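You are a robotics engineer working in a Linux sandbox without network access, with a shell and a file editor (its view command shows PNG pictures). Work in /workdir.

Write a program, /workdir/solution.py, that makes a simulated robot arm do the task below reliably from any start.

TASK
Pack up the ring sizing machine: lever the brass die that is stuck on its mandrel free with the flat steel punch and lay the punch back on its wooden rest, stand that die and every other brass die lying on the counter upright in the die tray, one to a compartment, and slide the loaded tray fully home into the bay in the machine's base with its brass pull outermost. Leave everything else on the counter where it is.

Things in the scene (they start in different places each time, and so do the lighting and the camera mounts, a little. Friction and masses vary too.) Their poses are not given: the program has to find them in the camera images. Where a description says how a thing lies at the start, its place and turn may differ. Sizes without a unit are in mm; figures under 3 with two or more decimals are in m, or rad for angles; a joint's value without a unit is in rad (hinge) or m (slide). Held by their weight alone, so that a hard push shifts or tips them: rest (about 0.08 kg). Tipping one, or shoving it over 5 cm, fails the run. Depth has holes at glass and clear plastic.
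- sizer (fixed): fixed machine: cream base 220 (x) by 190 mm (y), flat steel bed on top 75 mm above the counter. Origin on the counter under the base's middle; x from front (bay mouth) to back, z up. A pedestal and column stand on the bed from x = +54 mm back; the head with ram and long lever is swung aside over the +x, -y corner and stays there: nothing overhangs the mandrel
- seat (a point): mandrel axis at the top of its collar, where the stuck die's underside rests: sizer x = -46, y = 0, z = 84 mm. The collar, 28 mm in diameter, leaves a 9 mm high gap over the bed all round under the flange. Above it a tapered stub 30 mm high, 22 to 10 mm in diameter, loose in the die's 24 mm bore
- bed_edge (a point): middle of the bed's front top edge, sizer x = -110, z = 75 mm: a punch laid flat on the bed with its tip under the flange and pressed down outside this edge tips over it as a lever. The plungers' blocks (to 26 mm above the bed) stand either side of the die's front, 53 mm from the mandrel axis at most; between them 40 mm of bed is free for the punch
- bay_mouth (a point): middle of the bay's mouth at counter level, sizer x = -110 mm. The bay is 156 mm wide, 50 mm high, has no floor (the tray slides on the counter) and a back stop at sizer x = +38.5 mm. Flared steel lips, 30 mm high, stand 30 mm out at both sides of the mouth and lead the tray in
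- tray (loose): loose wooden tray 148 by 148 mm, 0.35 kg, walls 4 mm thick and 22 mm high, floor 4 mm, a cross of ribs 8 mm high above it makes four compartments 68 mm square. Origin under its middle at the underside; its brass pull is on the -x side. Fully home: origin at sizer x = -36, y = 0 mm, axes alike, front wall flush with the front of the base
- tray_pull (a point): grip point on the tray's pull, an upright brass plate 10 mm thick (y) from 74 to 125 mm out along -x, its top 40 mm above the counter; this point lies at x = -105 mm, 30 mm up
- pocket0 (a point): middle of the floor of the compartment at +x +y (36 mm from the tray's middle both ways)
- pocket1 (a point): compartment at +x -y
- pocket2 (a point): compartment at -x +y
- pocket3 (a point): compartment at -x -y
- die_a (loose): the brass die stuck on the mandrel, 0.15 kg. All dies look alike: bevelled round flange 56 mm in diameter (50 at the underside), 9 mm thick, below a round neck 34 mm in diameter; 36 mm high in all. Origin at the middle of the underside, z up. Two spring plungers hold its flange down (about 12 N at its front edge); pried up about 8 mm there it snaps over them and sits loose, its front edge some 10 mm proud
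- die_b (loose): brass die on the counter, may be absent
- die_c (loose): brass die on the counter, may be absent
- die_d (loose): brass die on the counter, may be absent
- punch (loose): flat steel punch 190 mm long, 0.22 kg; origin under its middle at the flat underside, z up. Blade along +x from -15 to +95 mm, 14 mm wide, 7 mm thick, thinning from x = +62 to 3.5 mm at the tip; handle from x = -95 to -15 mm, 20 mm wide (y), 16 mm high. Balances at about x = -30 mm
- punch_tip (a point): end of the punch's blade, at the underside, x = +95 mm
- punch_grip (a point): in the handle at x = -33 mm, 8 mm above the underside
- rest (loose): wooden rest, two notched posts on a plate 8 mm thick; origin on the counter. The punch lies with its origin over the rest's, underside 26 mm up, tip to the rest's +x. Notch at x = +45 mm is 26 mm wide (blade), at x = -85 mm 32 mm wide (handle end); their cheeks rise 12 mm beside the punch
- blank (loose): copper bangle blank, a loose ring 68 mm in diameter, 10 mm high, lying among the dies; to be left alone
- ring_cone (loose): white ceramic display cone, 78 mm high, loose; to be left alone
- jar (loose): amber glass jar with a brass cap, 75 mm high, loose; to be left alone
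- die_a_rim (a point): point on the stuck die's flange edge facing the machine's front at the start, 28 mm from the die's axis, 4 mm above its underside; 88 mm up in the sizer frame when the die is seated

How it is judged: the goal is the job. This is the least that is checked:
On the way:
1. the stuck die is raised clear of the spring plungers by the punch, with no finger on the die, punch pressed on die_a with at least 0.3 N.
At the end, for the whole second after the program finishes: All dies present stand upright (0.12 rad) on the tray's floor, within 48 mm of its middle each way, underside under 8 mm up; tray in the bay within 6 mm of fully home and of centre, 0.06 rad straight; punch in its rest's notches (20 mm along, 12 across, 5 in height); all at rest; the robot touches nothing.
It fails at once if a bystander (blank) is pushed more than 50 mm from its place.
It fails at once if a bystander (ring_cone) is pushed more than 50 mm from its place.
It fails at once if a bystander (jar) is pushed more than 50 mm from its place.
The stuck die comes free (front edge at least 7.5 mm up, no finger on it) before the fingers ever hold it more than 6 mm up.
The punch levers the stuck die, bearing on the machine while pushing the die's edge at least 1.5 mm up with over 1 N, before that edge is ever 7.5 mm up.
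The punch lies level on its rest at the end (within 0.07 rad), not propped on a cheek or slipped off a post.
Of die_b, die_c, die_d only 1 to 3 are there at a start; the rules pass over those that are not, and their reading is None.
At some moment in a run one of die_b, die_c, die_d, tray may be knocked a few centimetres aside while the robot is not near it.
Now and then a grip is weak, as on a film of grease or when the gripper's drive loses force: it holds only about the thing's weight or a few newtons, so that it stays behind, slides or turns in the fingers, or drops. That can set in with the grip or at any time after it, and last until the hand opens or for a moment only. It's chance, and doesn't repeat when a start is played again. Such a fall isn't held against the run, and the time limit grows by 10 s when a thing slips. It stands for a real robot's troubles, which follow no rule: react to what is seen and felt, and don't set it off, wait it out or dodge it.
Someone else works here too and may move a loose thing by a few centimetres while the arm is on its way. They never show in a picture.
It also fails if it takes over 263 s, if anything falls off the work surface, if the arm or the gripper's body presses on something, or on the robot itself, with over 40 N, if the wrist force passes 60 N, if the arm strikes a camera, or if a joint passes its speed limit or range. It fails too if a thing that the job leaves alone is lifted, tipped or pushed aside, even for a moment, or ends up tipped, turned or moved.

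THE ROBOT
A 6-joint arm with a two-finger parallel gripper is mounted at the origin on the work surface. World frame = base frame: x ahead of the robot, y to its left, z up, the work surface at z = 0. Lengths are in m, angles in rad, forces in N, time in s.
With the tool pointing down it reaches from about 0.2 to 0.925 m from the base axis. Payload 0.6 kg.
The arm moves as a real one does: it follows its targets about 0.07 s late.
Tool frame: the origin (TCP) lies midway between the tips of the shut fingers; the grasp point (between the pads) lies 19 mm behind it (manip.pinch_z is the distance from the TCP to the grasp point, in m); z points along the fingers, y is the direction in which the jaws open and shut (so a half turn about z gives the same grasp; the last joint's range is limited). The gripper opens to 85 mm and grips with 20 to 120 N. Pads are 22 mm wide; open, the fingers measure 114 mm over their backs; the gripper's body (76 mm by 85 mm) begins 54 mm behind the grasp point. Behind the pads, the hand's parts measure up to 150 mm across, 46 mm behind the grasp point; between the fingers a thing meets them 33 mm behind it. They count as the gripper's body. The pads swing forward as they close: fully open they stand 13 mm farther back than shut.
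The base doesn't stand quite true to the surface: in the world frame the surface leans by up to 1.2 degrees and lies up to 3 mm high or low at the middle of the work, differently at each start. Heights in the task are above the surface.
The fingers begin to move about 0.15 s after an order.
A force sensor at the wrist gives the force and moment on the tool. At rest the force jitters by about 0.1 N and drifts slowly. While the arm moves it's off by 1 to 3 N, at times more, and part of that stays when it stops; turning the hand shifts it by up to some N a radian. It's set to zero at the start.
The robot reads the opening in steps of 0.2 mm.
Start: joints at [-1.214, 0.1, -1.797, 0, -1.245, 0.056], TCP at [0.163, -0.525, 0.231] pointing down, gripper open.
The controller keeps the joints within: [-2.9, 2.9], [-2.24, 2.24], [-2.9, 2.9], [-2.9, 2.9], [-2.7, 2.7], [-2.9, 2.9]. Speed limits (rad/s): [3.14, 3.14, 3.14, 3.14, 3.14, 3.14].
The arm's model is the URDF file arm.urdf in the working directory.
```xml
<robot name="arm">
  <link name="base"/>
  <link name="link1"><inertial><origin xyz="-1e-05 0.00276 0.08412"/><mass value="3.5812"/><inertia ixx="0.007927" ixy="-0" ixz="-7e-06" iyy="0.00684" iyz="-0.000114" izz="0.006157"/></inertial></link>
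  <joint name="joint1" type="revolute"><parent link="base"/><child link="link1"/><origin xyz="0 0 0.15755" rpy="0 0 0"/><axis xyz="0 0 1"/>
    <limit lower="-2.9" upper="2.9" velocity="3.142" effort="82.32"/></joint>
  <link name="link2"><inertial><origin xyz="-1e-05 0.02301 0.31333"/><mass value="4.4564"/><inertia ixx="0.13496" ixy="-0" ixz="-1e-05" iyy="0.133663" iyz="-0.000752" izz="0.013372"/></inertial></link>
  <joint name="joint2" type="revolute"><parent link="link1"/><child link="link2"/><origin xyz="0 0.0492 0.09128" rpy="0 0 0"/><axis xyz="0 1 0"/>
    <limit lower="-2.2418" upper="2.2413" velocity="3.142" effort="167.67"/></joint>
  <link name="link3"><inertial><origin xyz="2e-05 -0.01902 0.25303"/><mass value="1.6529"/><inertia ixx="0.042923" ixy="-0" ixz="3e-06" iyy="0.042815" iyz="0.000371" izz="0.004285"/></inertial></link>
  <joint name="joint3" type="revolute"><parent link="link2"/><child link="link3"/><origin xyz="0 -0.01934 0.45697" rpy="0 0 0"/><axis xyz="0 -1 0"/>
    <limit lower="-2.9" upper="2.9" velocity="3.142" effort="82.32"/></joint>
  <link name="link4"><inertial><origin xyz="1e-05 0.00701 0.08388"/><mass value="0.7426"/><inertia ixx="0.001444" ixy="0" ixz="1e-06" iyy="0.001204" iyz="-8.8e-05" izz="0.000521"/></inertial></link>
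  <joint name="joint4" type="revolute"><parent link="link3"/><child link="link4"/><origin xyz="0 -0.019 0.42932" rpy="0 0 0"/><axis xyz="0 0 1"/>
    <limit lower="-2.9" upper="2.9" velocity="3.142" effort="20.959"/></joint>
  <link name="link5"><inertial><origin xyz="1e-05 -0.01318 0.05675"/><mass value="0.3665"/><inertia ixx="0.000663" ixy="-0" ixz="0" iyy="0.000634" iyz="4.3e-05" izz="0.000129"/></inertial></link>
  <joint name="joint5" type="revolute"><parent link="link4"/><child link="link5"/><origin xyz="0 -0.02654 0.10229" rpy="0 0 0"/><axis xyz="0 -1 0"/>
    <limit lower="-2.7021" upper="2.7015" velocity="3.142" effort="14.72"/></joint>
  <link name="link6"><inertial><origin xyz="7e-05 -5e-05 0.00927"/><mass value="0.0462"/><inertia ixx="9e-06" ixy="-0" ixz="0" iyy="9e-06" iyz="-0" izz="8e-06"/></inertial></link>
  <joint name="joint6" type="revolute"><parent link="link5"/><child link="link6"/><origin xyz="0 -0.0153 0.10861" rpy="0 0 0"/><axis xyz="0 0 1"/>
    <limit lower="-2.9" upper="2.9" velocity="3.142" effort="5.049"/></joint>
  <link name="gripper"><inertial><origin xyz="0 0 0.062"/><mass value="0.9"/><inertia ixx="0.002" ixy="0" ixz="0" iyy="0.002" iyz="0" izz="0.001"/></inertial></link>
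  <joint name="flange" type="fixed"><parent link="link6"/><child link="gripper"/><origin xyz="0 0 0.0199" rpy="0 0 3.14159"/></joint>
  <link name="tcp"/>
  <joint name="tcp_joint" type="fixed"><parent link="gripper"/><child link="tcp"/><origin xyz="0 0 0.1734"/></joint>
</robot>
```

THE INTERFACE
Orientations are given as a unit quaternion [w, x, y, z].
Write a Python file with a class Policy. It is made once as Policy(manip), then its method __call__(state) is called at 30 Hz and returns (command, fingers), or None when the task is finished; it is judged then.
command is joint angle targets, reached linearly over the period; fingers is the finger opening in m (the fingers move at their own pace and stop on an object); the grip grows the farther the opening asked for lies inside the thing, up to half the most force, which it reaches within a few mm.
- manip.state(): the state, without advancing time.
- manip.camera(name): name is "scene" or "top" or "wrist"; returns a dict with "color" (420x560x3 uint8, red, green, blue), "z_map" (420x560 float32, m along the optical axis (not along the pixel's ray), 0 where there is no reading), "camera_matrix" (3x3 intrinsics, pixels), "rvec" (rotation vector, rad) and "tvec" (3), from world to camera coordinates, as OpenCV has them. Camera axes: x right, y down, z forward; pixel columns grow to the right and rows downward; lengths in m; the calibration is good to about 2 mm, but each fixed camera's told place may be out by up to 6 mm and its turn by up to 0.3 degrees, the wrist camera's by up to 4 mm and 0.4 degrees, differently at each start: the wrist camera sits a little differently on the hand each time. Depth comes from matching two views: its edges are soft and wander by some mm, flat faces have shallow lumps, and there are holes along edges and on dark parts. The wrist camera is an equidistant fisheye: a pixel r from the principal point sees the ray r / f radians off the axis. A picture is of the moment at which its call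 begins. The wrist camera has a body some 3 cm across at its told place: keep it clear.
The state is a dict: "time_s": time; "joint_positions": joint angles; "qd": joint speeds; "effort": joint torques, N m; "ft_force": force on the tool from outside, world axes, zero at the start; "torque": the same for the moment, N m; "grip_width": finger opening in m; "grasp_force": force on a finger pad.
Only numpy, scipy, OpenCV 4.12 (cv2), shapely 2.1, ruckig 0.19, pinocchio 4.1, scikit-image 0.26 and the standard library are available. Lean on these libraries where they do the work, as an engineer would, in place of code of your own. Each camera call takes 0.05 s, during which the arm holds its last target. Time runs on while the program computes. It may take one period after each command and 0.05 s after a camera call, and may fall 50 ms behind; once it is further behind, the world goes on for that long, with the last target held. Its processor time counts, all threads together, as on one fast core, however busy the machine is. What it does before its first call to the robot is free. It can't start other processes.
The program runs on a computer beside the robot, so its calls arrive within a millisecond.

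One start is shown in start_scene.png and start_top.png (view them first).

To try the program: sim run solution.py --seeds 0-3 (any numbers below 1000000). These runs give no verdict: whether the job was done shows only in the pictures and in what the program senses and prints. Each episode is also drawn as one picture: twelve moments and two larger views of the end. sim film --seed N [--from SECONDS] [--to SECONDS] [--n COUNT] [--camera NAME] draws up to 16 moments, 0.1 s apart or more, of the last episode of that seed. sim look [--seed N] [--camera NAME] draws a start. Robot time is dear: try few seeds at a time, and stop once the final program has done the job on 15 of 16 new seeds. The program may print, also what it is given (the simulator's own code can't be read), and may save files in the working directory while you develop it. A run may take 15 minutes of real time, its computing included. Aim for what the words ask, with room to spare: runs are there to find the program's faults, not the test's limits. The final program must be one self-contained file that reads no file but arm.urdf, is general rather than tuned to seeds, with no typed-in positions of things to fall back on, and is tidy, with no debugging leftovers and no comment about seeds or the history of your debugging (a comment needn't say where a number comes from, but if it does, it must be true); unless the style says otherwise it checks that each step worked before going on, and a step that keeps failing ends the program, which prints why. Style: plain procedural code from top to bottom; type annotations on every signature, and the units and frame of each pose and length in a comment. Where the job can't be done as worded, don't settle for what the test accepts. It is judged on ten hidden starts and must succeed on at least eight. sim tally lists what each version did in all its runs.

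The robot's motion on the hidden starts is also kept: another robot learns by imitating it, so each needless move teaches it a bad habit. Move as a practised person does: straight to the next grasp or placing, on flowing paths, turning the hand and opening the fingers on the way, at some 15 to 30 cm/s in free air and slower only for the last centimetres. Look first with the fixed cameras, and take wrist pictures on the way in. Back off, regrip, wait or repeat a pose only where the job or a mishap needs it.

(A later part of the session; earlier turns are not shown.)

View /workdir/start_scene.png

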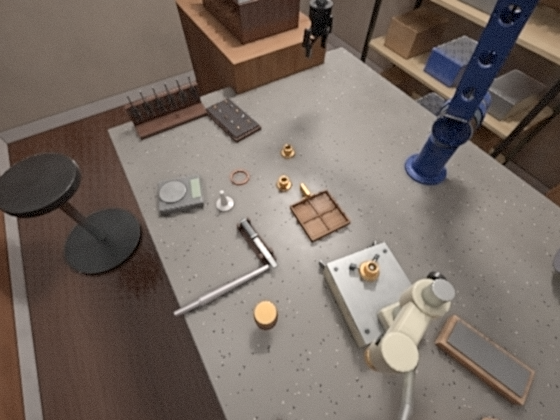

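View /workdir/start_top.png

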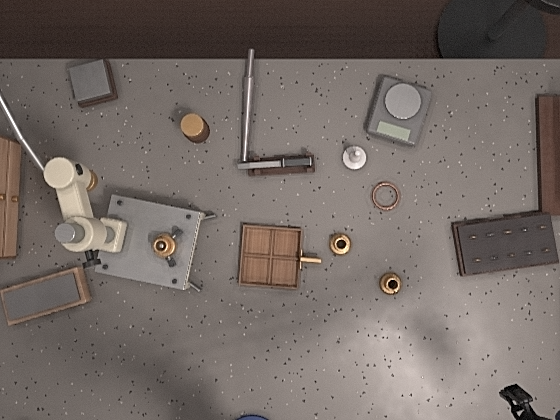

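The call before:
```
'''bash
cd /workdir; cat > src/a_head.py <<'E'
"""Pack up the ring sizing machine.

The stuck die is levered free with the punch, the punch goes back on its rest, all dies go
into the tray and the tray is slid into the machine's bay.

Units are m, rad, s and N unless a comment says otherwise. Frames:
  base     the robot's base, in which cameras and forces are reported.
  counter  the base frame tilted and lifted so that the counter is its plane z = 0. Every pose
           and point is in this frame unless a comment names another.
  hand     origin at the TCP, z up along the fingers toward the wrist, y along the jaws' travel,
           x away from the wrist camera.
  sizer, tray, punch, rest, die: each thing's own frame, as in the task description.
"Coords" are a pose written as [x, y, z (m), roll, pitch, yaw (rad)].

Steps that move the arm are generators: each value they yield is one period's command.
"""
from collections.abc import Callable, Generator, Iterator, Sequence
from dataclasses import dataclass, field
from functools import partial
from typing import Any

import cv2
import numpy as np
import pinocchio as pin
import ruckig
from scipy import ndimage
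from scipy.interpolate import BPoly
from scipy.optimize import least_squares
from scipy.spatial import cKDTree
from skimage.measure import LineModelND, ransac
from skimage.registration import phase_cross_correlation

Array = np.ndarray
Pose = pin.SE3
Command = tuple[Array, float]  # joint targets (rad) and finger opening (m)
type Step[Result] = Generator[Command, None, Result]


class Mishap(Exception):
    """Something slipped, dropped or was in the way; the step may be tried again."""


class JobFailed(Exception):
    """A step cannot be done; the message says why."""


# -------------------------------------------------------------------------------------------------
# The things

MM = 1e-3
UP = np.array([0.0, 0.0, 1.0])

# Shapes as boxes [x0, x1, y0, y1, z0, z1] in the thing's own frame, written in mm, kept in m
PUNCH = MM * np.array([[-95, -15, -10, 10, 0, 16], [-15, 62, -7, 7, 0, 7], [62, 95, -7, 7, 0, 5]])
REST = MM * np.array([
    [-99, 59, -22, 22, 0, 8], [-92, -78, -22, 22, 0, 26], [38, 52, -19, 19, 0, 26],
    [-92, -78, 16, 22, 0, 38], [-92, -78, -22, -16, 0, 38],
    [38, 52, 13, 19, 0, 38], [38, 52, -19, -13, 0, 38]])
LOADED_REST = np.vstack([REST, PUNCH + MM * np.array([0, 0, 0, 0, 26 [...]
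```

    free = box_distance(TRAY_PLAN, into(scene.tray, points)) > 0.012
    free &= box_distance(REST_PLAN, into(scene.rest, points)) > 0.012
    free &= box_distance(SIZER, into(scene.sizer, points)) > 0.015
    for die in scene.dies:
        free &= np.linalg.norm(points[:, :2] - die.translation[:2], axis=1) > FLANGE_RADIUS + 0.012
    points = points[free]
    return points[cKDTree(points).query(points, k=[5])[0][:, 0] < 0.01]


def view_offset(top: View, wrist: View) -> Array:
    """The shift (m) that lays the counter's speckles in a top view onto those in a wrist view."""
    cell, patterns = 0.003, []
    for view in (wrist, top):
        bare = (np.abs(view.points[:, 2]) < 0.007) & ~view.wood & ~view.brass
        grey, known = grid_mean(view.points[bare], view.grey[bare], wrist.hand.translation, 70, cell)
        around = ndimage.gaussian_filter(grey, 2) / (ndimage.gaussian_filter(known * 1.0, 2) + 1e-6)
        patterns.append(np.clip(grey - around, -30, 30) * known)
    offset = phase_cross_correlation(*patterns, upsample_factor=10, normalization=None)[0] * cell
    if np.linalg.norm(offset) > 0.025:
        raise JobFailed("the top and wrist cameras' pictures do not agree")
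    return np.r_[offset, 0.0]


# -------------------------------------------------------------------------------------------------
# Finding things exactly, in a wrist view. A locate_ function looks within reach (m) of a guess
# and returns None if the thing is not there.

def fit_sizer(view: View, guess: Pose) -> Pose:
    """The sizer's pose from the outline of its bed; the guess if too little of that is seen."""
    sizer = guess
    for _ in range(2):
        local = into(sizer, view.points)
        rim = (np.abs(box_distance(BED_PLAN, local)) < 0.008) & (local[:, 0] < 0.04)
        points = view.points[rim & (local[:, 2] > 0.052) & (local[:, 2] < 0.073)]
        sizer, share = fit_pose(points, partial(box_distance, BED_PLAN), sizer, PLANAR)
    DBG('sizer', len(points), share, (coords_of(guess.actInv(sizer))*1e3)[:2].round(1), yaw_of(guess.actInv(sizer)))
    return sizer if share > GOOD_FIT and len(points) > 100 else guess


def fit_tray(view: View, guess: Pose, slack: float) -> Pose | None:
    """The tray's pose from its walls, ribs and pull, if it is within slack (m) of a guess."""
    local = into(guess, view.points)
    parts = (view.wood & (local[:, 2] > 0.009)) | (view.brass & (local[:, 0] < -0.078))
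    tray, share = fit_pose(view.points[parts], partial(box_distance, TRAY), guess, PLANAR, slack)
    DBG('fit tray', share, (coords_of(guess.actInv(tray))*1e3)[:2].round(1), yaw_of(guess.actInv(tray)))
    return tray if share > GOOD_FIT else None


def locate_tray(scene: Scene, view: View, guess: Pose, reach: float) -> Pose | None:
    """The tray's pose."""
    if scene.sizer.actInv(guess).translation[0] > BED_EDGE[0]:  # mostly hidden in the bay
        return fit_tray(view, guess, 0.03)
    yaws = yaw_of(guess) + np.linspace(-0.42, 0.42, 11)
    rough, matched = match_tray(view, guess.translation, reach, yaws)
    DBG('match tray', matched)
    return fit_tray(view, rough, 0.01) if matched > 0.15 else None


def locate_rest(view: View, guess: Pose, reach: float, loaded: bool = False) -> Pose | None:
    """The pose of the rest, with or without the punch on it."""
    height = view.points[:, 2]
    low = view.points[(height < 0.05) & (loaded | view.wood | (height < 0.004))]
    rough, matched = match_plan(low, low[:, 2], LOADED_REST if loaded else REST, guess.translation,
                                reach, yaw_of(guess) + np.linspace(-0.32, 0.32, 9), 0.003)
    wood = view.points[view.wood & (height > 0.003)]
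    rest, share = fit_pose(wood, partial(box_distance, REST), rough, PLANAR)
    DBG('rest', matched, share, (coords_of(guess.actInv(rest))*1e3)[:2].round(1), yaw_of(guess.actInv(rest)))
    return rest if matched > (0.35 if loaded else 0.07) and share > GOOD_FIT else None


def steel_points(view: View) -> Array:
    """The points (m) above the counter that are neither wood nor brass."""
    return view.points[~view.wood & ~view.brass & (view.points[:, 2] > 0.004)]


def punch_on_rest(view: View, rest: Pose) -> Pose | None:
    """The punch's pose, if it lies level in the notches of its rest."""
    points = steel_points(view)
    guess = rest * at(PUNCH_ON_REST)
    punch, share = fit_pose(points[points[:, 2] > 0.022], partial(box_distance, PUNCH), guess,
                            (0, 1, 2, 4, 5), 0.012)
    error = guess.actInv(punch)
    DBG('punch on rest', share, (error.translation*1e3).round(1), tilt_of(error), yaw_of(error))
    seated = np.all(np.abs(error.translation) < [0.01, 0.007, 0.0035]) and tilt_of(error) < 0.04
    return punch if share > GOOD_FIT and seated else None


def stray_punch(scene: Scene, view: View, centre: Array, reach: float) -> Pose | None:
    """The pose of the punch wherever it has fallen, within reach (m) of a point (m)."""
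    points = steel_points(view)
    near = np.linalg.norm(points[:, :2] - centre[:2], axis=1) < reach + PUNCH_TIP[0]
    points = thin(points[near & (points[:, 2] < 0.105)], 3000)
    for boxes, pose in ((SIZER, scene.sizer), (TRAY, scene.tray), (REST, scene.rest)):
        points = points[box_distance(boxes, into(pose, points)) > 0.003]
    points = points[cKDTree(scene.clutter[:, :2]).query(points[:, :2])[0] > 0.01]
    if len(points) < 100:
        return None
    line, on_line = ransac(points, LineModelND, 2, 0.013, max_trials=40, rng=0)
    points, axis = points[on_line], line.direction
    distance = partial(box_distance, PUNCH)
    guesses = [at(line.origin, -np.arcsin(way[2]), np.arctan2(way[1], way[0]))
               * pose_of([slide, 0, 0, roll, 0, 0]) * at([0, 0, -depth])
               for way in (axis, -axis) for slide in np.arange(-0.02, 0.07, 0.01)
               for roll, depth in ((0, 0.011), (np.pi / 2, 0.005), (-np.pi / 2, 0.005), (np.pi, 0.002))]
    fits = [fit_pose(points, distance, guess, FREE, 0.2)
            for guess in best_guesses(points, distance, guesses)[:4]]
    punch = best_guesses(points, distance, [pose for pose, _ in fits])[0]
    local = into(punch, points)
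    along = local[np.abs(distance(local)) < 0.0025, 0]
    DBG('stray punch', len(points), len(along), (coords_of(punch)*[1e3,1e3,1e3,1,1,1]).round(2), np.ptp(along) if len(along) else 0)
    return punch if len(along) > GOOD_FIT * len(points) and np.ptp(along) > 0.11 else None


def locate_punch(scene: Scene, view: View, guess: Pose, reach: float) -> Pose | None:
    """The punch's pose, on its rest or elsewhere. Notes where the rest and tray are on the way."""
    rest = locate_rest(view, scene.rest, reach, loaded=True)
    if rest is not None and (punch := punch_on_rest(view, rest)) is not None:
        scene.rest = rest
        return punch
    scene.tray = locate_tray(scene, view, scene.tray, reach) or scene.tray
    return stray_punch(scene, view, guess.translation, reach)


def punch_in_hand(view: View, expected: Pose) -> Pose:
    """The pose (hand frame) of the punch between the pads, given the one it should have."""
    points = into(view.hand, steel_points(view))
    points = points[(np.abs(points[:, 1]) < 0.007) & (np.linalg.norm(points, axis=1) < 0.09)]
    distance = partial(box_distance, PUNCH)
    guesses = [at([x, 0, z]) * expected * at(PUNCH_GRIP, pitch) * at(-PUNCH_GRIP)
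               for x in (0, -0.015, 0.015) for z in (0, -0.01, 0.01, 0.02)
               for pitch in np.arange(-6, 7) * 0.14]
    guess = best_guesses(points, distance, guesses)[0]
    punch, share = fit_pose(points, distance, guess, BETWEEN_PADS, 0.012)
    DBG('punch in hand', share, len(points), (coords_of(expected.actInv(punch))*1e3)[[0,2,4]].round(1))
    if share < GOOD_FIT:
        raise Mishap("the punch is not to be seen between the fingers")
    return punch


def fit_die(points: Array) -> tuple[Pose, float]:
    """The die pose that best explains a blob of brass points (m), and the share it explains."""
    top = np.percentile(points[:, 2], 97)
    rim = points[points[:, 2] > top - 0.008, :2]
    middle = (rim.min(axis=0) + rim.max(axis=0)) / 2
    best = fit_pose(points, die_distance, at([*middle, top - DIE_HEIGHT]), TILTING, 0.03)
    if best[1] > 0.88:
        return best
    centroid = points.mean(axis=0)
    guesses = [at([*centroid[:2], top - below], tilt, yaw) * at([0, 0, -0.014])
               for tilt, below in ((TOPPLED, 0.028), (0.6, 0.026)) for yaw in np.arange(12) * np.pi / 6]
    guesses = best_guesses(points, die_distance, [*guesses, at([*middle, top], np.pi)])
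    fits = [fit_pose(points, die_distance, guess, TILTING, 0.03) for guess in guesses[:2]]
    return max(best, *fits, key=lambda fit: fit[1])


def pocket_of(tray: Pose, die: Pose) -> int | None:
    """The compartment on whose floor a die stands upright, if any."""
    offsets = np.abs(POCKETS - into(tray, die.translation))
    inside = np.flatnonzero(np.all(offsets < [0.011, 0.011, 0.003], axis=1))
    return int(inside[0]) if len(inside) and tilt_of(die) < 0.08 else None


def locate_die(scene: Scene, view: View, guess: Pose, reach: float) -> Pose | None:
    """The pose of the die nearest a guess, in any attitude, apart from those already loaded."""
    cell, half = 0.003, round((reach + FLANGE_RADIUS) / 0.003)
    points = view.points[view.brass & (view.points[:, 2] > 0.002)]
    points = points[box_distance(TRAY_BRASS, into(scene.tray, points)) > 0.003]
    covered = grid_mean(points, points[:, 2], guess.translation, half, cell)[1]
    cover = ndimage.gaussian_filter(covered * 1.0, 6, mode="constant")
    peaks = np.argwhere((cover == ndimage.maximum_filter(cover, 11)) & (cover > 0.18)) - half
    for peak in sorted(peaks * cell, key=np.linalg.norm):
        blob = points[np.linalg.norm(points[:, :2] - guess.translation[:2] - peak, axis=1) < 0.036]
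        die, share = fit_die(blob)
        DBG('die', len(blob), share, (die.translation*1e3).round(1), 'tilt', tilt_of(die), 'off', gap(die, guess))
        if share > GOOD_FIT and pocket_of(scene.tray, die) not in scene.filled:
            return die
    return None


def die_in_hand(view: View, expected: Pose) -> Pose:
    """The held die's pose (hand frame); the expected one unless the picture shows another."""
    points = into(view.hand, view.points[view.brass])
    points = points[np.linalg.norm(points - out_of(expected, 0.015 * UP), axis=1) < 0.042]
    die, share = fit_pose(points, die_distance, expected, BETWEEN_PADS, 0.02)
    DBG('die in hand', share, len(points), (coords_of(expected.actInv(die))*1e3)[[0,2,4]].round(1))
    return die if share > GOOD_FIT else expected


E
cat > src/d_move.py <<'E'
# -------------------------------------------------------------------------------------------------
# Moving

PERIOD = 1 / 30  # s
FAST, MEDIUM, SLOW, CREEP = 0.28, 0.15, 0.06, 0.02  # m/s
ACCELERATION, JERK = 0.9, 7.0  # m/s^2, m/s^3
PATH_WEIGHTS = np.array([1, 1, 1, 0.2, 0.2, 0.2])  # m of path per unit of each coord
TOOL_TO_HAND = Pose(np.diag([-1.0, 1.0, -1.0]), np.zeros(3))  # the hand frame in the tool frame
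JOINT_RANGE = np.array([2.9, 2.24, 2.9, 2.9, 2.7, 2.9]) - 0.03  # rad
JOINT_STEP = 2.4 * PERIOD  # the most a joint target moves in a period, rad
CRASH_FORCE = 28.0  # N


@dataclass
class Stroke:
    """A smooth change of the hand's coords. Strokes that overlap in time add up to a curve."""
    start: float  # on the motion clock, s
    change: Array  # of the coords
    profile: ruckig.Trajectory  # runs from 1 to 0: the share of the change still to come


@dataclass
class Robot:
    """The arm, its calibration and the motion in progress."""
    manip: Any
    model: pin.Model
    data: pin.Data
    state: dict[str, Any] = field(default_factory=dict)
    counter: Pose = field(default_factory=Pose.Identity)  # base frame
    mount: Pose = field(default_factory=Pose.Identity)  # of the wrist camera, hand frame
    rays: Array | None = None  # of the wrist camera
    unaligned: View | None = None  # the top view, until a wrist view has been matched to it
    joints: Array | None = None  # last joint targets, rad
    opening: float = 0.085  # finger order, m
    goal: Array | None = None  # the hand's coords once all strokes have run
    strokes: list[Stroke] = field(default_factory=list)
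    clock: float = 0.0  # motion clock, s; it stands still while a picture is taken
    forces: list[Array] = field(default_factory=lambda: [np.zeros(3)])  # latest readings, N
    tare: Array = field(default_factory=lambda: np.zeros(3))  # reading when touching nothing, N
    held_width: float = 0.0  # of the thing in the fingers, m; zero when there is none
    grip: Pose = field(default_factory=Pose.Identity)  # of the thing in the fingers, hand frame


def hand_at(robot: Robot, joints: Array) -> Pose:
    """The hand's pose at given joint angles (rad)."""
    pin.framesForwardKinematics(robot.model, robot.data, joints)
    return robot.counter.actInv(robot.data.oMf[robot.model.getFrameId("tcp")]) * TOOL_TO_HAND


def hand_now(robot: Robot) -> Pose:
    """The hand's measured pose."""
    return hand_at(robot, robot.state["joint_positions"])


def solve_joints(robot: Robot, hand: Pose, joints: Array) -> Array:
    """The joint angles (rad) next to the given ones that put the hand at a pose."""
    tcp, tool = robot.model.getFrameId("tcp"), hand * TOOL_TO_HAND
    for _ in range(15):
        error = pin.log6((hand_at(robot, joints) * TOOL_TO_HAND).actInv(tool)).vector
        if np.linalg.norm(error) < 1e-6:
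            break
        jacobian = pin.computeFrameJacobian(robot.model, robot.data, joints, tcp)
        change = np.linalg.solve(jacobian.T @ jacobian + 1e-5 * np.eye(6), jacobian.T @ error)
        joints = joints + change / max(1.0, np.abs(change).max() / 0.5)
    return joints


def reachable(robot: Robot, hand: Pose) -> bool:
    """Whether the joints stay well within range on the way to a pose of the hand."""
    joints = robot.joints
    for coords in np.linspace(ordered(robot), coords_of(hand), 5)[1:]:
        joints = solve_joints(robot, pose_of(coords), joints)
        if np.any(np.abs(joints) > JOINT_RANGE - 0.1):
            return False
    return True


def ease(length: float, speed: float, start_speed: float = 0.0) -> ruckig.Trajectory:
    """A jerk-limited run from 1 to 0, timed for a path of some length (m) and top speed (m/s)."""
    length = max(length, 1e-4)
    limits, profile = ruckig.InputParameter(1), ruckig.Trajectory(1)
    limits.current_position, limits.target_position = [1.0], [0.0]
    limits.current_velocity, limits.max_velocity = [-start_speed / length], [speed / length]
    limits.max_acceleration, limits.max_jerk = [ACCELERATION / length], [JERK / length]
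    ruckig.Ruckig(1).calculate(limits, profile)
    return profile


def share_left(profile: ruckig.Trajectory, time: float) -> float:
    """How much of a run is still to come at a time (s) after its start."""
    return profile.at_time(min(time, profile.duration))[0][0]


def path_length(change: Array) -> float:
    """The length (m) of a change of coords, turning included."""
    return float(np.linalg.norm(change * PATH_WEIGHTS))


def path_steps(path: Array, speed: float) -> Iterator[Array]:
    """The change of coords in each period along a path of coords, at a top speed (m/s)."""
    covered = np.r_[0.0, np.cumsum([path_length(leg) for leg in np.diff(path, axis=0)])]
    profile = ease(covered[-1], speed)
    times = np.arange(0.0, profile.duration + PERIOD, PERIOD)
    lengths = [covered[-1] * (1 - share_left(profile, time)) for time in times]
    yield from np.diff([np.interp(lengths, covered, coord) for coord in path.T]).T


def shift(robot: Robot, change: Array, speed: float = FAST) -> None:
    """Start a stroke by a change of [x, y, z] (m) or of all coords, at a top speed (m/s)."""
    change = np.r_[change, np.zeros(6 - len(change))]
    robot.strokes.append(Stroke(robot.clock, change, ease(path_length(change), speed)))
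    robot.goal = robot.goal + change


def aim(robot: Robot, hand: Pose, speed: float = FAST, height: float | None = None) -> None:
    """Start a stroke that makes the hand end at a pose, or over it at a TCP height (m)."""
    coords = coords_of(hand)
    if height is not None:
        coords[2] = height
    shift(robot, coords - robot.goal, speed)


def remaining(robot: Robot, ahead: float = 0.0) -> Array:
    """The change of coords that the strokes have yet to make, now or some time (s) ahead."""
    return sum((stroke.change * share_left(stroke.profile, robot.clock + ahead - stroke.start)
                for stroke in robot.strokes), np.zeros(6))


def ordered(robot: Robot) -> Array:
    """The coords at which the hand is ordered to be now."""
    return robot.goal - remaining(robot)


def halt(robot: Robot) -> None:
    """Drop all strokes and stay where the hand has got to."""
    robot.goal, robot.strokes = coords_of(hand_now(robot)), []


def brake(robot: Robot) -> None:
    """Replace all strokes by one that runs out the hand's present motion."""
    velocity = (remaining(robot) - remaining(robot, PERIOD)) / PERIOD
    speed = path_length(velocity) + 1e-6
    change = velocity * (speed / ACCELERATION + ACCELERATION / JERK) / 2
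    robot.goal = ordered(robot) + change
    robot.strokes = [Stroke(robot.clock, change, ease(path_length(change), speed, speed))]


def felt(robot: Robot) -> Array:
    """The force (N) on the hand since the sensor was last tared."""
    return robot.forces[-1] - robot.tare


def tare(robot: Robot) -> None:
    """Take the latest force readings as the zero."""
    robot.tare = np.mean(robot.forces, axis=0)


def tick(robot: Robot) -> Step[None]:
    """Send one period's command; raise a Mishap if the held thing is lost or the hand crashes."""
    robot.clock += PERIOD
    robot.strokes = [s for s in robot.strokes if robot.clock < s.start + s.profile.duration]
    joints = solve_joints(robot, pose_of(ordered(robot)), robot.joints)
    if np.any(np.abs(joints) > JOINT_RANGE):
        raise JobFailed("a pose is out of the arm's range")
    step = joints - robot.joints
    robot.joints = robot.joints + step / max(1.0, np.abs(step).max() / JOINT_STEP)
    yield robot.joints, robot.opening
    robot.forces = robot.forces[-5:] + [robot.state["ft_force"] @ robot.counter.rotation]
    if np.linalg.norm(robot.forces[-1]) > CRASH_FORCE >= np.linalg.norm(robot.forces[-2]):
        halt(robot)
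        raise Mishap("the hand ran into something")
    if robot.state["grip_width"] < robot.held_width - 0.006:
        robot.held_width = 0.0
        brake(robot)
        raise Mishap("it slipped out of the fingers")


def run_until(robot: Robot, done: Callable[[], bool]) -> Step[None]:
    """Follow the strokes until a condition holds or they have all run."""
    while robot.strokes and not done():
        yield from tick(robot)


def run_to_within(robot: Robot, distance: float) -> Step[None]:
    """Follow the strokes until no more than a distance (m) is left of them."""
    yield from run_until(robot, lambda: path_length(remaining(robot)) <= distance)


def run_to_touch(robot: Robot, direction: Array, force: float, within: float = 0.0) -> Step[bool]:
    """Follow the strokes to within a distance (m) of their end, but halt if a force (N) opposes
    a direction. Tells whether one did."""
    lag = 0 if within else 2  # periods that the arm trails its orders
    while path_length(remaining(robot)) > within or (lag := lag - 1) >= 0:
        yield from tick(robot)
        if -felt(robot) @ direction > force:
            halt(robot)
            return True
    return False


def sideways(robot: Robot) -> float:
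    """How far (m) the strokes have yet to go in all but height."""
    return path_length(remaining(robot) * [1, 1, 0, 1, 1, 1])


def descend(robot: Robot, hand: Pose, short: float = 0.0) -> Step[None]:
    """Correct sideways and set off down to a pose, or to a distance (m) short of it."""
    aim(robot, hand, height=robot.goal[2])
    yield from run_until(robot, lambda: abs(remaining(robot)[2]) < 0.021 and sideways(robot) < 0.009)
    aim(robot, hand, MEDIUM, hand.translation[2] + short)


def close_on(robot: Robot, width: float) -> Step[None]:
    """Close the fingers firmly on a thing of some width (m)."""
    robot.opening = max(width - 0.012, 0.0)
    widths = []
    while len(widths) < 8 or (len(widths) < 45 and widths[-3] - widths[-1] > 0.0005):
        yield from tick(robot)
        widths.append(robot.state["grip_width"])
    if abs(widths[-1] - width) > 0.005:
        raise Mishap(f"the fingers closed to {widths[-1] / MM:.0f} mm, not {width / MM:.0f} mm")
    robot.held_width = widths[-1]


def let_go(robot: Robot, opening: float) -> Step[None]:
    """Open the fingers (m) and wait until the pads are off the thing."""
    clear = min(robot.state["grip_width"] + 0.005, opening - 0.002)
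    robot.opening, robot.held_width = opening, 0.0
    for _ in range(45):
        yield from tick(robot)
        if robot.state["grip_width"] >= clear:
            return
    raise JobFailed("the fingers do not open")


def take(robot: Robot, hand: Pose, thing: Pose, width: float) -> Step[None]:
    """Go down to a pose and grip there a thing of some width (m)."""
    yield from descend(robot, hand)
    tare(robot)
    if (yield from run_to_touch(robot, -UP, 10.0, within=0.003)):
        raise Mishap("the fingers met something on the way down")
    yield from close_on(robot, width)
    robot.grip = hand.actInv(thing)


def set_down(robot: Robot, hand: Pose) -> Step[None]:
    """Lower the held thing to about a pose of the hand, until it is felt to touch."""
    yield from descend(robot, hand, 0.004)
    tare(robot)
    if not (yield from run_to_touch(robot, -UP, 8.0, within=0.002)):
        shift(robot, -0.008 * UP, CREEP)
        yield from run_to_touch(robot, -UP, 4.0)
    early = hand_now(robot).translation[2] - hand.translation[2]
    DBG('set down', early * 1e3)
    if early > 0.012:
        raise Mishap("it met something on the way down")


# -------------------------------------------------------------------------------------------------
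# Looking and closing in

NEAR, FAR = 0.06, 0.2  # how far from its last place a thing is looked for, m
LOOKOUT_HEIGHT = 0.18  # of the TCP when searching, m


def survey(robot: Robot) -> Scene:
    """Find the counter, the wrist camera's true mount and all the things, before moving."""
    robot.joints = robot.state["joint_positions"].copy()
    top, wrist = robot.manip.camera("top"), robot.manip.camera("wrist")
    hand, opening = hand_now(robot), robot.state["grip_width"]  # still in the base frame
    top_rays, robot.rays = pixel_rays(top, False), pixel_rays(wrist, True)
    robot.mount = wrist_mount(wrist, hand.actInv(camera_pose(wrist)), opening)
    robot.counter = counter_pose(sparse_points(top, top_rays, camera_pose(top)),
                                 sparse_points(wrist, robot.rays, hand * robot.mount))
    robot.goal = coords_of(hand_now(robot))
    robot.unaligned = view = make_view(top, top_rays, robot.counter.actInv(camera_pose(top)),
                                       hand_now(robot), opening, 1, TOP_BRASS_HUE)
    tray, rest = spot_tray(view), spot_rest(view)
    dies = spot_dies(view, tray)
    scene = Scene(spot_sizer(view, dies[0]), rest, rest * at(PUNCH_ON_REST), tray, dies)
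    scene.clutter = clutter_in(view, scene)
    DBG('survey', *[(coords_of(p)[[0,1,5]]*[1e3,1e3,57.3]).round(0) for p in (scene.sizer, rest, tray, *scene.dies)])
    return scene


def look(robot: Robot, scene: Scene) -> View:
    """Take a wrist picture. The first also shows the top camera's error, which is taken out."""
    state = robot.manip.state()
    picture = robot.manip.camera("wrist")
    hand = hand_at(robot, state["joint_positions"])
    view = make_view(picture, robot.rays, hand * robot.mount, hand, state["grip_width"], 2,
                     WRIST_BRASS_HUE)
    if robot.unaligned is not None:
        offset, robot.unaligned = view_offset(robot.unaligned, view), None
        DBG('offset', offset * 1e3)
        things = (scene.sizer, scene.rest, scene.punch, scene.tray, *scene.dies)
        scene.sizer, scene.rest, scene.punch, scene.tray, *scene.dies = (
            at(offset) * thing for thing in things)
        scene.clutter = scene.clutter + offset
    return view


def clear_height(scene: Scene, start: Array, end: Array, radius: float) -> float:
    """The height (m) at which something of a radius (m) passes safely between two points (m)."""
    path = np.linspace(start, end, 25) * [1, 1, 0]
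    near = cKDTree(path[:, :2]).query(scene.clutter[:, :2], distance_upper_bound=radius)[0] < radius
    highest = max(scene.clutter[near, 2].max(initial=0.0) + 0.008, 0.042)
    for box in SIZER[:-1]:
        if box_distance(box[None], into(scene.sizer, path)).min() < radius:
            highest = max(highest, box[5])
    return highest + 0.015


def travel(robot: Robot, scene: Scene, hand: Pose, height: float, hang: float) -> Step[None]:
    """Set off on an arc to over a pose, at least at a TCP height (m), with something hanging
    some way (m) below the TCP."""
    start = ordered(robot)[:3]
    height = max(height, clear_height(scene, start, hand.translation, 0.045) + hang)
    leave_at = min(clear_height(scene, start, start, 0.045) + hang - 0.03, height - 0.01)
    if height > robot.goal[2]:
        shift(robot, (height - robot.goal[2]) * UP)
    yield from run_until(robot, lambda: ordered(robot)[2] > leave_at)
    aim(robot, hand, height=height)


def approach(robot: Robot, scene: Scene, hand: Pose, hang: float) -> Step[View]:
    """Arc over and part way down toward a pose, and take a wrist picture on the way in."""
    place = hand.translation
    yield from travel(robot, scene, hand, place[2] + 0.085, hang)
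    yield from run_until(robot, lambda: sideways(robot) < 0.045)
    low = max(place[2] + 0.04, clear_height(scene, place, place, 0.04) + hang - 0.005)
    shift(robot, min(low - robot.goal[2], 0.0) * UP, MEDIUM)
    yield from run_until(robot, lambda: sideways(robot) < 0.007)
    return look(robot, scene)


def search(robot: Robot, scene: Scene, name: str, guess: Pose,
           locate: Callable[[View, Pose, float], Pose | None]) -> Step[Pose]:
    """Look for a lost thing from higher up, from a few places round its last one."""
    print(f"searching for {name}")
    last = into(scene.sizer, guess.translation)
    for x, y in ((0.05, 0.0), (-0.07, 0.0), (0.05, 0.12), (0.05, -0.12), (0.17, 0.0)):
        lookout = scene.sizer * at([min(last[0] + x, SEAT[0]), last[1] + y, LOOKOUT_HEIGHT])
        if 0.3 < np.linalg.norm(lookout.translation[:2]) < 0.85:
            yield from travel(robot, scene, lookout, LOOKOUT_HEIGHT, 0.0)
            yield from run_to_within(robot, 0.002)
            if (found := locate(look(robot, scene), guess, FAR)) is not None:
                return found
    raise JobFailed(f"{name} is not to be found")


def close_in(robot: Robot, scene: Scene, name: str, guess: Pose, hand_for: Callable[[Pose], Pose],
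             locate: Callable[[View, Pose, float], Pose | None],
             hang: float = 0.0) -> Step[tuple[Pose, View]]:
    """Approach the hand's pose for a thing; returns the thing's pose as seen from close by."""
    for _ in range(3):
        view = yield from approach(robot, scene, hand_for(guess), hang)
        found = locate(view, guess, NEAR)
        if found is None:
            guess = yield from search(robot, scene, name, guess, locate)
        elif gap(hand_for(found), hand_for(guess)) > NEAR or (
                found.translation[2] > guess.translation[2] + 0.015):
            guess = found
        else:
            return found, view
    raise JobFailed(f"{name} cannot be made out from close by")


def roomiest(robot: Robot, scene: Scene, grasps: list[Pose], obstacles: Array) -> Pose:
    """Of the hand poses that keep clear of obstacle points (m), the one with the least turning."""
    near = np.linalg.norm(obstacles[:, :2] - grasps[0].translation[:2], axis=1) < 0.17
    obstacles = thin(obstacles[near], 1200)
    grasps = sorted(grasps, key=lambda grasp: abs(coords_of(grasp)[5] - robot.goal[5]))
    best_room, best = -np.inf, None
    for grasp in filter(partial(reachable, robot), grasps):
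        room = box_distance(hand_boxes(robot.opening), into(grasp, obstacles)).min(initial=1.0)
        if room > best_room:
            best_room, best = room, grasp
        if room > 0.005:
            break
    if best is None:
        raise JobFailed("a thing lies out of the arm's range")
    DBG('room', best_room) if best_room < 0.005 else 0
    return best


E
cat > src/e_job.py <<'E'
# -------------------------------------------------------------------------------------------------
# The punch

PUNCH_OPENING = 0.042  # m
PUNCH_HANG = 0.005  # m
LEVER_ANGLE, FREEING_ANGLE = 0.33, 0.26  # of the punch over the bed's edge, rad: aimed at, needed
HOLDING_ANGLE = 0.17  # up to this the plungers still hold the die, and the die the punch, rad
PRESS_FORCE = 6.0  # kept on the handle, so that the blade bears on the bed's edge, N


def punch_grasp(punch: Pose) -> Pose:
    """The hand's pose for gripping the punch where it lies, fingertips clear of the counter."""
    x, y, z = out_of(punch, PUNCH_GRIP)
    pitch = float(np.clip(coords_of(punch)[4], -0.45, 0.45))
    beyond = min(0.014, (z - 0.003 - 0.011 * abs(pitch)) / np.cos(pitch))
    return at([x, y, z], pitch, yaw_of(punch)) * at(-beyond * UP)


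def pick_punch(robot: Robot, scene: Scene) -> Step[None]:
    """Take the punch from its rest, or from where it fell."""
    robot.opening = PUNCH_OPENING
    scene.punch, _ = yield from close_in(robot, scene, "the punch", scene.punch, punch_grasp,
                                         partial(locate_punch, scene))
    if abs(coords_of(scene.punch)[3]) > 0.8:
        raise JobFailed("the punch has fallen on its side or back and cannot be gripped flat")
    yield from take(robot, punch_grasp(scene.punch), scene.punch, HANDLE_WIDTH)


def hand_for_tip(robot: Robot, scene: Scene, x: float, above_bed: float) -> Pose:
    """The hand's pose that holds the punch flat with its tip at a sizer x (m) over the bed (m)."""
    tip = np.array([x, 0.0, BED_EDGE[2] + above_bed])
    return scene.sizer * at(tip - PUNCH_TIP) * robot.grip.inverse()


def seat_tip(robot: Robot, scene: Scene) -> Step[None]:
    """Slide the tip under the flange until it meets the collar, and lay the blade on the bed."""
    forward = scene.sizer.rotation[:, 0]
    aim(robot, hand_for_tip(robot, scene, COLLAR_X - 0.005, 0.002), SLOW)
    yield from run_to_within(robot, 0.002)
    tare(robot)
    shift(robot, 0.01 * forward, CREEP)
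    touched = yield from run_to_touch(robot, forward, 3.0)
    DBG('collar', touched, 1e3 * into(scene.sizer, out_of(hand_now(robot) * robot.grip, PUNCH_TIP)))
    shift(robot, -0.001 * forward - 0.006 * UP, CREEP)
    touched = yield from run_to_touch(robot, -UP, 3.0)
    DBG('bed', touched, 1e3 * into(scene.sizer, out_of(hand_now(robot) * robot.grip, PUNCH_TIP)))


def press_handle(robot: Robot, scene: Scene) -> Step[None]:
    """Swing the hand down about the bed's edge while keeping the blade pressed on that edge."""
    edge = scene.sizer * at(BED_EDGE)
    from_edge = edge.actInv(pose_of(robot.goal))
    arc = [coords_of(edge * at([0, 0, 0], -angle) * from_edge)
           for angle in np.linspace(0.0, LEVER_ANGLE, 20)]
    for change in path_steps(np.array(arc), 0.045):
        robot.goal = robot.goal + change
        robot.goal[2] -= np.clip(2e-5 * (PRESS_FORCE - felt(robot)[2]), -3e-4, 3e-4)
        yield from tick(robot)


def withdraw(robot: Robot, scene: Scene) -> Step[None]:
    """Level the punch over the bed's edge and draw it out from under the die."""
    tip = into(scene.sizer, out_of(pose_of(robot.goal) * robot.grip, PUNCH_TIP))
    aim(robot, hand_for_tip(robot, scene, min(tip[0], COLLAR_X - 0.003), 0.003), MEDIUM)
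    yield from run_to_within(robot, 0.025)
    aim(robot, hand_for_tip(robot, scene, BED_EDGE[0] - 0.005, 0.003), MEDIUM)
    yield from run_to_within(robot, 0.022)


def lever_die(robot: Robot, scene: Scene) -> Step[None]:
    """Lever the stuck die over its plungers. It counts as free once the punch is seen to have
    tipped far enough with its tip still under the flange."""
    ready = hand_for_tip(robot, scene, BED_EDGE[0] + 0.005, 0.014)
    yield from travel(robot, scene, ready, ready.translation[2], PUNCH_HANG)
    yield from run_until(robot, lambda: sideways(robot) < 0.012)
    robot.grip = punch_in_hand(look(robot, scene), robot.grip)
    if tilt_of(robot.grip) > 0.35 or abs(out_of(robot.grip, PUNCH_GRIP)[0]) > 0.018:
        print("the punch has shifted too far in the fingers to lever with")
        return
    aim(robot, hand_for_tip(robot, scene, COLLAR_X - 0.028, 0.002), MEDIUM)
    yield from run_to_within(robot, 0.006)
    for _ in range(3):
        yield from seat_tip(robot, scene)
        yield from press_handle(robot, scene)
        view = look(robot, scene)
        robot.grip = punch_in_hand(view, robot.grip)
        punch = scene.sizer.actInv(view.hand * robot.grip)  # sizer frame
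        angle, tip_x = -coords_of(punch)[4], out_of(punch, PUNCH_TIP)[0]
        under_flange = tip_x > SEAT[0] - 0.023
        DBG('levered', angle, tip_x * 1e3, felt(robot))
        if under_flange and angle > FREEING_ANGLE:
            scene.stuck = False
            break
        print("the punch gave way in the fingers")
        if under_flange and angle < HOLDING_ANGLE:
            yield from let_go(robot, PUNCH_OPENING)
            view = look(robot, scene)
            scene.punch = view.hand * punch_in_hand(view, robot.grip)
            yield from take(robot, punch_grasp(scene.punch), scene.punch, HANDLE_WIDTH)
    yield from withdraw(robot, scene)


def lay_punch(robot: Robot, scene: Scene) -> Step[None]:
    """Lay the punch in the notches of its rest, and see that it lies well."""
    def hand_for(rest: Pose) -> Pose:
        return rest * at(PUNCH_ON_REST) * robot.grip.inverse()

    rest, view = yield from close_in(robot, scene, "the rest", scene.rest, hand_for, locate_rest,
                                     PUNCH_HANG)
    if gap(rest, scene.rest) > 0.004 or abs(yaw_of(scene.rest.actInv(rest))) > 0.04:
        scene.rest = rest  # it has moved; otherwise the earlier, unhidden view is the better one
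    robot.grip = punch_in_hand(view, robot.grip)
    yield from set_down(robot, hand_for(scene.rest))
    yield from let_go(robot, PUNCH_OPENING)
    scene.punch = scene.rest * at(PUNCH_ON_REST)
    if punch_on_rest(look(robot, scene), scene.rest) is None:
        raise Mishap("the punch does not lie well on its rest")


def free_die(robot: Robot, scene: Scene) -> Step[None]:
    """Fetch the punch, lever the die free and put the punch back."""
    for _ in range(6):
        try:
            if not robot.held_width:
                yield from pick_punch(robot, scene)
                if scene.stuck:
                    yield from lever_die(robot, scene)
            yield from lay_punch(robot, scene)
            if not scene.stuck:
                return
        except Mishap as mishap:
            print(f"punch: {mishap}")
            if not robot.held_width and gap(hand_now(robot), punch_grasp(scene.punch)) > 0.03:
                below = out_of(hand_now(robot), -PUNCH_GRIP) * [1, 1, 0]
                scene.punch = at(below, yaw=yaw_of(hand_now(robot)))
    raise JobFailed("the die could not be freed and the punch put back")


# -------------------------------------------------------------------------------------------------
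# The dies

DIE_OPENING, TOPPLED_OPENING, POCKET_OPENING = 0.052, 0.07, 0.044  # m
DIE_HANG = 0.02  # m
DIE_GRIP = np.array([0.0, 0.0, 0.026])  # die frame, m: the point of the neck between the pads
FREE_TILT, MOST_LEAN = 0.3, 0.65  # rad: a die's tilt the hand leaves be; the most the hand leans


def die_grasp(robot: Robot, scene: Scene, obstacles: Array, die: Pose) -> Pose:
    """The hand's pose for gripping a die by the neck, with the jaws across any tilt it has."""
    axis, tilt = die.rotation[:, 2], tilt_of(die)
    if tilt < 0.1:
        attitudes = [(0.0, robot.goal[5] + turn) for turn in np.arange(-6, 7) * np.pi / 12]
    else:
        lean, heading = np.clip(tilt - FREE_TILT, 0.0, MOST_LEAN), np.arctan2(axis[1], axis[0])
        attitudes = [(lean, heading), (-lean, heading + np.pi)]
    neck = out_of(die, DIE_GRIP)
    grasps = [at(neck, pitch, yaw) * at(-0.008 * UP) for pitch, yaw in attitudes]
    return roomiest(robot, scene, grasps, obstacles[die_distance(into(die, obstacles)) > 0.007])


def pick_die(robot: Robot, scene: Scene) -> Step[None]:
    """Take the next die, unless it turns out to be still stuck or to stand in the tray."""
    robot.opening = DIE_OPENING

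    def hand_for(die: Pose) -> Pose:
        return die_grasp(robot, scene, scene.clutter, at(die.translation))

    die, view = yield from close_in(robot, scene, "a die", scene.dies[0], hand_for,
                                    partial(locate_die, scene))
    scene.dies[0] = die
    if gap(die, scene.sizer * at(SEAT)) < 0.008:
        scene.sizer = fit_sizer(view, scene.sizer)
        scene.stuck = tilt_of(die) < 0.12 and die.translation[2] < SEAT[2] + 0.003
    if scene.stuck or note_loaded(scene, die):
        return
    if tilt_of(die) > 2.5:
        raise JobFailed("a die has fallen upside down")
    if tilt_of(die) > 0.8:
        robot.opening = TOPPLED_OPENING
    obstacles = np.vstack([view.points[view.points[:, 2] > 0.008], scene.clutter])
    yield from take(robot, die_grasp(robot, scene, obstacles, die), die, 2 * NECK_RADIUS)


def note_loaded(scene: Scene, die: Pose) -> bool:
    """Strike the next die off the list if this pose of it is a good one in the tray."""
    pocket = pocket_of(scene.tray, die)
    if pocket is not None:
        scene.filled.add(pocket)
        scene.dies.pop(0)
    return pocket is not None


def held_tilt(robot: Robot) -> float:
    """The held die's tilt about the jaws' axis, rad, hand frame."""
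    return float(np.arctan2(robot.grip.rotation[0, 2], robot.grip.rotation[2, 2]))


def hand_for_die(robot: Robot, place: Array, yaw: float) -> Pose:
    """The hand's pose at a yaw (rad) that holds the die at a place (m), as upright as it can."""
    pitch = float(np.clip(-held_tilt(robot), -MOST_LEAN, MOST_LEAN))
    return at(place, pitch, yaw) * at(-robot.grip.translation)


def right_die(robot: Robot, scene: Scene) -> Step[None]:
    """Turn a toppled die most of the way up where it lay, and let it drop onto its flange."""
    die = scene.dies[0]
    support = max(die.translation[2] - FLANGE_RADIUS, 0.0)
    rim_drop = (FLANGE_RADIUS - 0.003) * np.sin(abs(held_tilt(robot)) - MOST_LEAN)
    hand = hand_for_die(robot, np.r_[die.translation[:2], support + rim_drop], robot.goal[5])
    yield from travel(robot, scene, hand, 0.0, DIE_HANG)
    yield from run_to_within(robot, 0.01)
    yield from set_down(robot, hand)
    yield from let_go(robot, TOPPLED_OPENING)
    scene.dies[0] = at([*die.translation[:2], support])


def place_die(robot: Robot, scene: Scene) -> Step[None]:
    """Stand the held die in the nearest empty compartment, and see that it stands well."""
    empty = [index for index in range(len(POCKETS)) if index not in scene.filled]
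    pocket = min(empty, key=lambda index: gap(scene.tray * at(POCKETS[index]), hand_now(robot)))
    yaw = yaw_of(scene.tray) + np.clip(yaw_of(scene.tray.actInv(hand_now(robot))), -0.6, 0.6)

    def hand_for(tray: Pose) -> Pose:
        return hand_for_die(robot, out_of(tray, POCKETS[pocket]), yaw)

    scene.tray, view = yield from close_in(robot, scene, "the tray", scene.tray, hand_for,
                                           partial(locate_tray, scene), DIE_HANG)
    robot.grip = die_in_hand(view, robot.grip)
    yield from set_down(robot, hand_for(scene.tray))
    yield from let_go(robot, POCKET_OPENING)
    scene.dies[0] = scene.tray * at(POCKETS[pocket])
    die = locate_die(scene, look(robot, scene), scene.dies[0], 0.02)
    if die is None or not note_loaded(scene, die):
        raise Mishap("it does not stand well in the tray")


def load_dies(robot: Robot, scene: Scene) -> Step[None]:
    """Stand all dies in the tray, going back to the punch whenever the first is still stuck."""
    for _ in range(len(scene.dies) + 8):
        if scene.stuck:
            yield from free_die(robot, scene)
        try:
            if not robot.held_width:
                yield from pick_die(robot, scene)
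            if robot.held_width and abs(held_tilt(robot)) > MOST_LEAN:
                yield from right_die(robot, scene)
            elif robot.held_width:
                yield from place_die(robot, scene)
        except Mishap as mishap:
            print(f"die: {mishap}")
            if not robot.held_width and gap(hand_now(robot), scene.dies[0]) > 0.02:
                scene.dies[0] = at(hand_now(robot).translation * [1, 1, 0])
        if not scene.dies:
            return
    raise JobFailed("the dies could not all be stood in the tray")


# -------------------------------------------------------------------------------------------------
# The tray

PULL_OPENING = 0.032  # m
PULL_GRIP = np.array([-0.107, 0.0, 0.014])  # tray frame, m: the TCP when gripping the pull
SLIDE_SPEED = 0.12  # m/s
JAM_FORCE = 20.0  # N


def tray_obstacles(scene: Scene, view: View) -> tuple[Array, Array]:
    """Points [x, y] (m, sizer frame) that the tray must pass, and the room (m) wanted at each."""
    lip = np.vstack([np.linspace(*LIP, 8), np.linspace(LIP[0], [LIP[0, 0], 0.095], 3)])
    lips = np.vstack([lip, lip * [1, -1]])
    rest_outline = np.vstack([np.linspace([x0, y, 0], [x1, y, 0], 12)
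                              for x0, x1, y0, y1, _, _ in REST_PLAN for y in (y0, y1)])
    others = np.vstack([scene.clutter, clutter_in(view, scene)])
    others = others[box_distance(TRAY_PLAN, into(scene.tray, others)) > 0.008]
    others = into(scene.sizer, np.vstack([others, out_of(scene.rest, rest_outline)]))[:, :2]
    middle = (scene.sizer.actInv(scene.tray).translation[:2] + [BED_EDGE[0] - TRAY_HALF, 0.0]) / 2
    others = others[np.linalg.norm(others - middle, axis=1) < 0.3]
    others = others[np.unique(np.rint(others / 0.008), axis=0, return_index=True)[1]]
    wanted = np.r_[np.minimum(np.abs(lips[:, 1]) - TRAY_HALF - 0.001, 0.01), np.full(len(others), 0.014)]
    return np.vstack([lips, others]), wanted


def tray_route(scene: Scene, view: View) -> Array:
    """A smooth, clear route [x, y (m), yaw (rad)] in the sizer frame, to just short of home."""
    tray = scene.sizer.actInv(scene.tray)
    start = np.r_[tray.translation[:2], yaw_of(tray)]
    entered = np.array([BED_EDGE[0] - TRAY_HALF + 0.025, 0.0, 0.0])
    end = np.array([TRAY_HOME_X - 0.004, 0.0, 0.0])
    if start[0] > entered[0] - 0.01:
        return np.linspace(start, end, 10)
    points, wanted = tray_obstacles(scene, view)

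    def curve(inner: Array, count: int) -> Array:
        controls = np.vstack([start, inner.reshape(-1, 3), entered - [0.025, 0, 0], entered])
        return BPoly(controls[:, None], [0, 1])(np.linspace(0, 1, count))

    def room(route: Array) -> Array:
        dx, dy = points[:, 0] - route[:, :1], points[:, 1] - route[:, 1:2]
        cos, sin = np.cos(route[:, 2:]), np.sin(route[:, 2:])
        local = np.c_[(cos * dx + sin * dy).ravel(), (cos * dy - sin * dx).ravel(), np.zeros(dx.size)]
        return box_distance(TRAY_PLAN, local).reshape(dx.shape)

    def cost(inner: Array) -> Array:
        route = curve(inner, 24)
        legs = np.diff(route * [1, 1, 0.12], axis=0)
        crowding = np.maximum(wanted - room(route), 0.0).max(axis=1)
        return np.r_[legs.ravel(), 4 * np.diff(legs, axis=0).ravel(), 8 * crowding] / MM

    wanted = np.minimum(wanted, np.maximum(room(start[None])[0], 0.003))
    lined_up = np.array([min(start[0], entered[0] - 0.07), 0.0, 0.0])
    guess = np.array([start + (lined_up - start) * share for share in (0.4, 0.9, 1.0)])
    near = (room(curve(guess, 12)) < 0.06).any(axis=0)
    points, wanted = points[near], wanted[near]
    route = curve(least_squares(cost, guess.ravel(), x_scale=np.tile([0.01, 0.01, 0.08], 3),
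                                max_nfev=25, ftol=1e-3).x, 60)
    DBG('route', start, 'room', room(route).min(), (room(route)[:, 22:]).min(initial=1), 'min x', route[:, 0].min(), len(points))
    if room(route[5:]).min() < -0.003:
        raise JobFailed("there is no room to slide the tray to the bay")
    return np.vstack([route, end])


def slide_tray(robot: Robot, scene: Scene, route: Array) -> Step[None]:
    """Slide the held tray along a route (sizer frame) and push it against the bay's back stop.

    The hand gives way to the counter and, between the lips, to the sides of the bay."""
    forward, across = scene.sizer.rotation[:, 0], scene.sizer.rotation[:, 1]
    path = np.array([coords_of(scene.sizer * at([x, y, 0.0], yaw=yaw) * at(PULL_GRIP))
                     for x, y, yaw in route])
    tare(robot)
    shift(robot, 0.001 * UP, CREEP)
    for change in path_steps(path, SLIDE_SPEED):
        robot.goal = robot.goal + change
        yield from tick(robot)
        scene.tray = hand_now(robot) * robot.grip
        entering = scene.sizer.actInv(scene.tray).translation[0] > BED_EDGE[0] - TRAY_HALF - 0.01
        for direction in (UP, across)[:1 + entering]:
            force = felt(robot) @ direction
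            robot.goal[:3] += 4e-5 * (force - np.clip(force, -4.0, 4.0)) * direction
        if np.linalg.norm(felt(robot)[:2]) > JAM_FORCE:
            halt(robot)
            raise Mishap("it caught on something")
        if robot.state["grip_width"] > robot.held_width + 0.002:
            raise Mishap("it turned in the fingers")
    DBG('slid', felt(robot) @ scene.sizer.rotation)
    shift(robot, 0.009 * forward, CREEP)
    touched = yield from run_to_touch(robot, forward, 12.0)
    scene.tray = hand_now(robot) * robot.grip
    DBG('home', touched, felt(robot) @ scene.sizer.rotation, 1e3 * scene.sizer.actInv(scene.tray).translation)


def stow_tray(robot: Robot, scene: Scene) -> Step[None]:
    """Take the tray by its pull, slide it home and see that it is."""
    def hand_for(tray: Pose) -> Pose:
        return tray * at(PULL_GRIP)

    for _ in range(5):
        try:
            robot.opening = PULL_OPENING
            scene.tray, view = yield from close_in(robot, scene, "the tray", scene.tray, hand_for,
                                                   partial(locate_tray, scene))
            yield from take(robot, hand_for(scene.tray), scene.tray, PULL_WIDTH)
            yield from slide_tray(robot, scene, tray_route(scene, view))
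            yield from let_go(robot, PULL_OPENING)
            scene.tray = fit_tray(look(robot, scene), scene.tray, 0.03) or scene.tray
            error = scene.sizer.actInv(scene.tray).translation[:2] - [TRAY_HOME_X, 0.0]
            DBG('tray error', error * 1e3)
            if error[0] > -0.0035 and abs(error[1]) < 0.006:
                return
            raise Mishap("it is not fully home")
        except Mishap as mishap:
            print(f"tray: {mishap}")
            yield from let_go(robot, PULL_OPENING)
    raise JobFailed("the tray could not be slid home")


# -------------------------------------------------------------------------------------------------
# The job

def run_job(robot: Robot) -> Step[None]:
    """The whole job, ending with the hand lifted clear."""
    scene = survey(robot)
    yield from free_die(robot, scene)
    yield from load_dies(robot, scene)
    yield from stow_tray(robot, scene)
    shift(robot, 0.06 * UP - 0.02 * scene.sizer.rotation[:, 0], MEDIUM)
    yield from run_to_within(robot, 0.0)
    print(f"done: {len(scene.filled)} dies are in the tray and the tray is home")


class Policy:
    """Runs the job one period at a time."""

    def __init__(self, manip: Any) -> None:
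        model = pin.buildModelFromUrdf("arm.urdf")
        self.robot = Robot(manip, model, model.createData())
        self.job = run_job(self.robot)

    def __call__(self, state: dict[str, Any]) -> Command | None:
        self.robot.state = state
        try:
            return next(self.job, None)
        except (JobFailed, Mishap) as failure:
            print(f"stopped: {failure}")
            return None
E
python -c "
import pinocchio as pin,numpy as np
print(bool(pin.SE3.Identity()))
from skimage.measure import LineModelND, ransac
l,i=ransac(np.random.rand(50,3),LineModelND,2,.3,max_trials=10,rng=0);print(l.origin,l.direction)"
sh dev/build.sh; sim run dev/prog.py --seeds 0
```

```text
True
[0.42964504 0.56362699 0.32929466] [-0.98092422 -0.18727755 -0.05210362]
seed 0: ran (25.01 s, 0.46 s of it while the program computed)
  peaks (forces smoothed over 0.04 s; joint_speed as a share of its limit): {'wrist_N': 22.62, 'joint_speed': 0.38}
  printed:
    [0.00] mount [-1.1525 -2.6986  0.1014  8.8965]
    [0.00] spot tray 0.8468 1
    [0.00] spot rest 0.6444
    [0.00] survey [573. 199.  76.] [690.  18.  87.] [480. -40.  84.] [562. 154.   0.] [ 584. -259.    0.] [ 604. -347.    0.] [ 414. -378.    0.]
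    [3.44] offset [-5.7 -1.8  0. ]
    [3.44] rest 0.6913 0.9525 [-4. -1.] -0.0283
    [3.44] punch on rest 0.9699 [0.1 0.  0.2] 0.001 -0.013
    [5.59] punch in hand 0.9887 1866 [2.1 1.6 2.1]
    [6.88] collar True [-58.4757   0.0308  76.8866]
    [7.38] bed False [-58.9822   0.1466  70.7927]
    [9.14] punch in hand 0.8543 1820 [ -13.8   15.  -136.3]
    [9.14] levered 0.4645 -84.6173 [ 0.407  -0.4867  1.2539]
    the punch gave way in the fingers
    [10.99] collar True [-67.1297  -1.4633  78.2302]
    [11.39] bed True [-67.202   -2.662   75.1109]
    [13.16] punch in hand 0.8641 1813 [-21.   -5.1 -97.8]
    [13.16] levered 0.4278 -91.0857 [-1.2253  3.0879  3.7859]
    the punch gave way in the fingers
    [15.54] collar False [-56.2523  -0.7797  77.7994]
    [15.57] bed True [-56.2418  -0.7812  77.808 ]
    [17.27] punch in hand 0.8702 1681 [  -2.8   -0.  -285.1]
    [17.27] levered 0.6135 -75.4139 [ 4.5189 17.2972 -0.7702]
    the punch gave way in the fingers
    [19.36] rest 0.0274 0.9356 [-1.4 -1.4] -0.0087
    searching for the rest
    [20.21] rest 0.3839 0.9776 [-0.7  1.5] 0.0127
    [21.06] rest 0.03 0.9043 [-0.9 -0.6] 0.0075
    searching for the rest
    [21.91] rest 0.3956 0.9864 [-0.7 -0.2] -0.0097
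    [22.76] rest -0.0068 0.9205 [-0.2 -2. ] -0.0019
    searching for the rest
    [23.61] rest 0.362 0.9787 [ 0.8 -0. ] 0.0058
    stopped: the rest cannot be made out from close by
    data/run_89646.pkl
seed 0 drawn, picture: /workdir/pics/film_6_0.png
1 run
```

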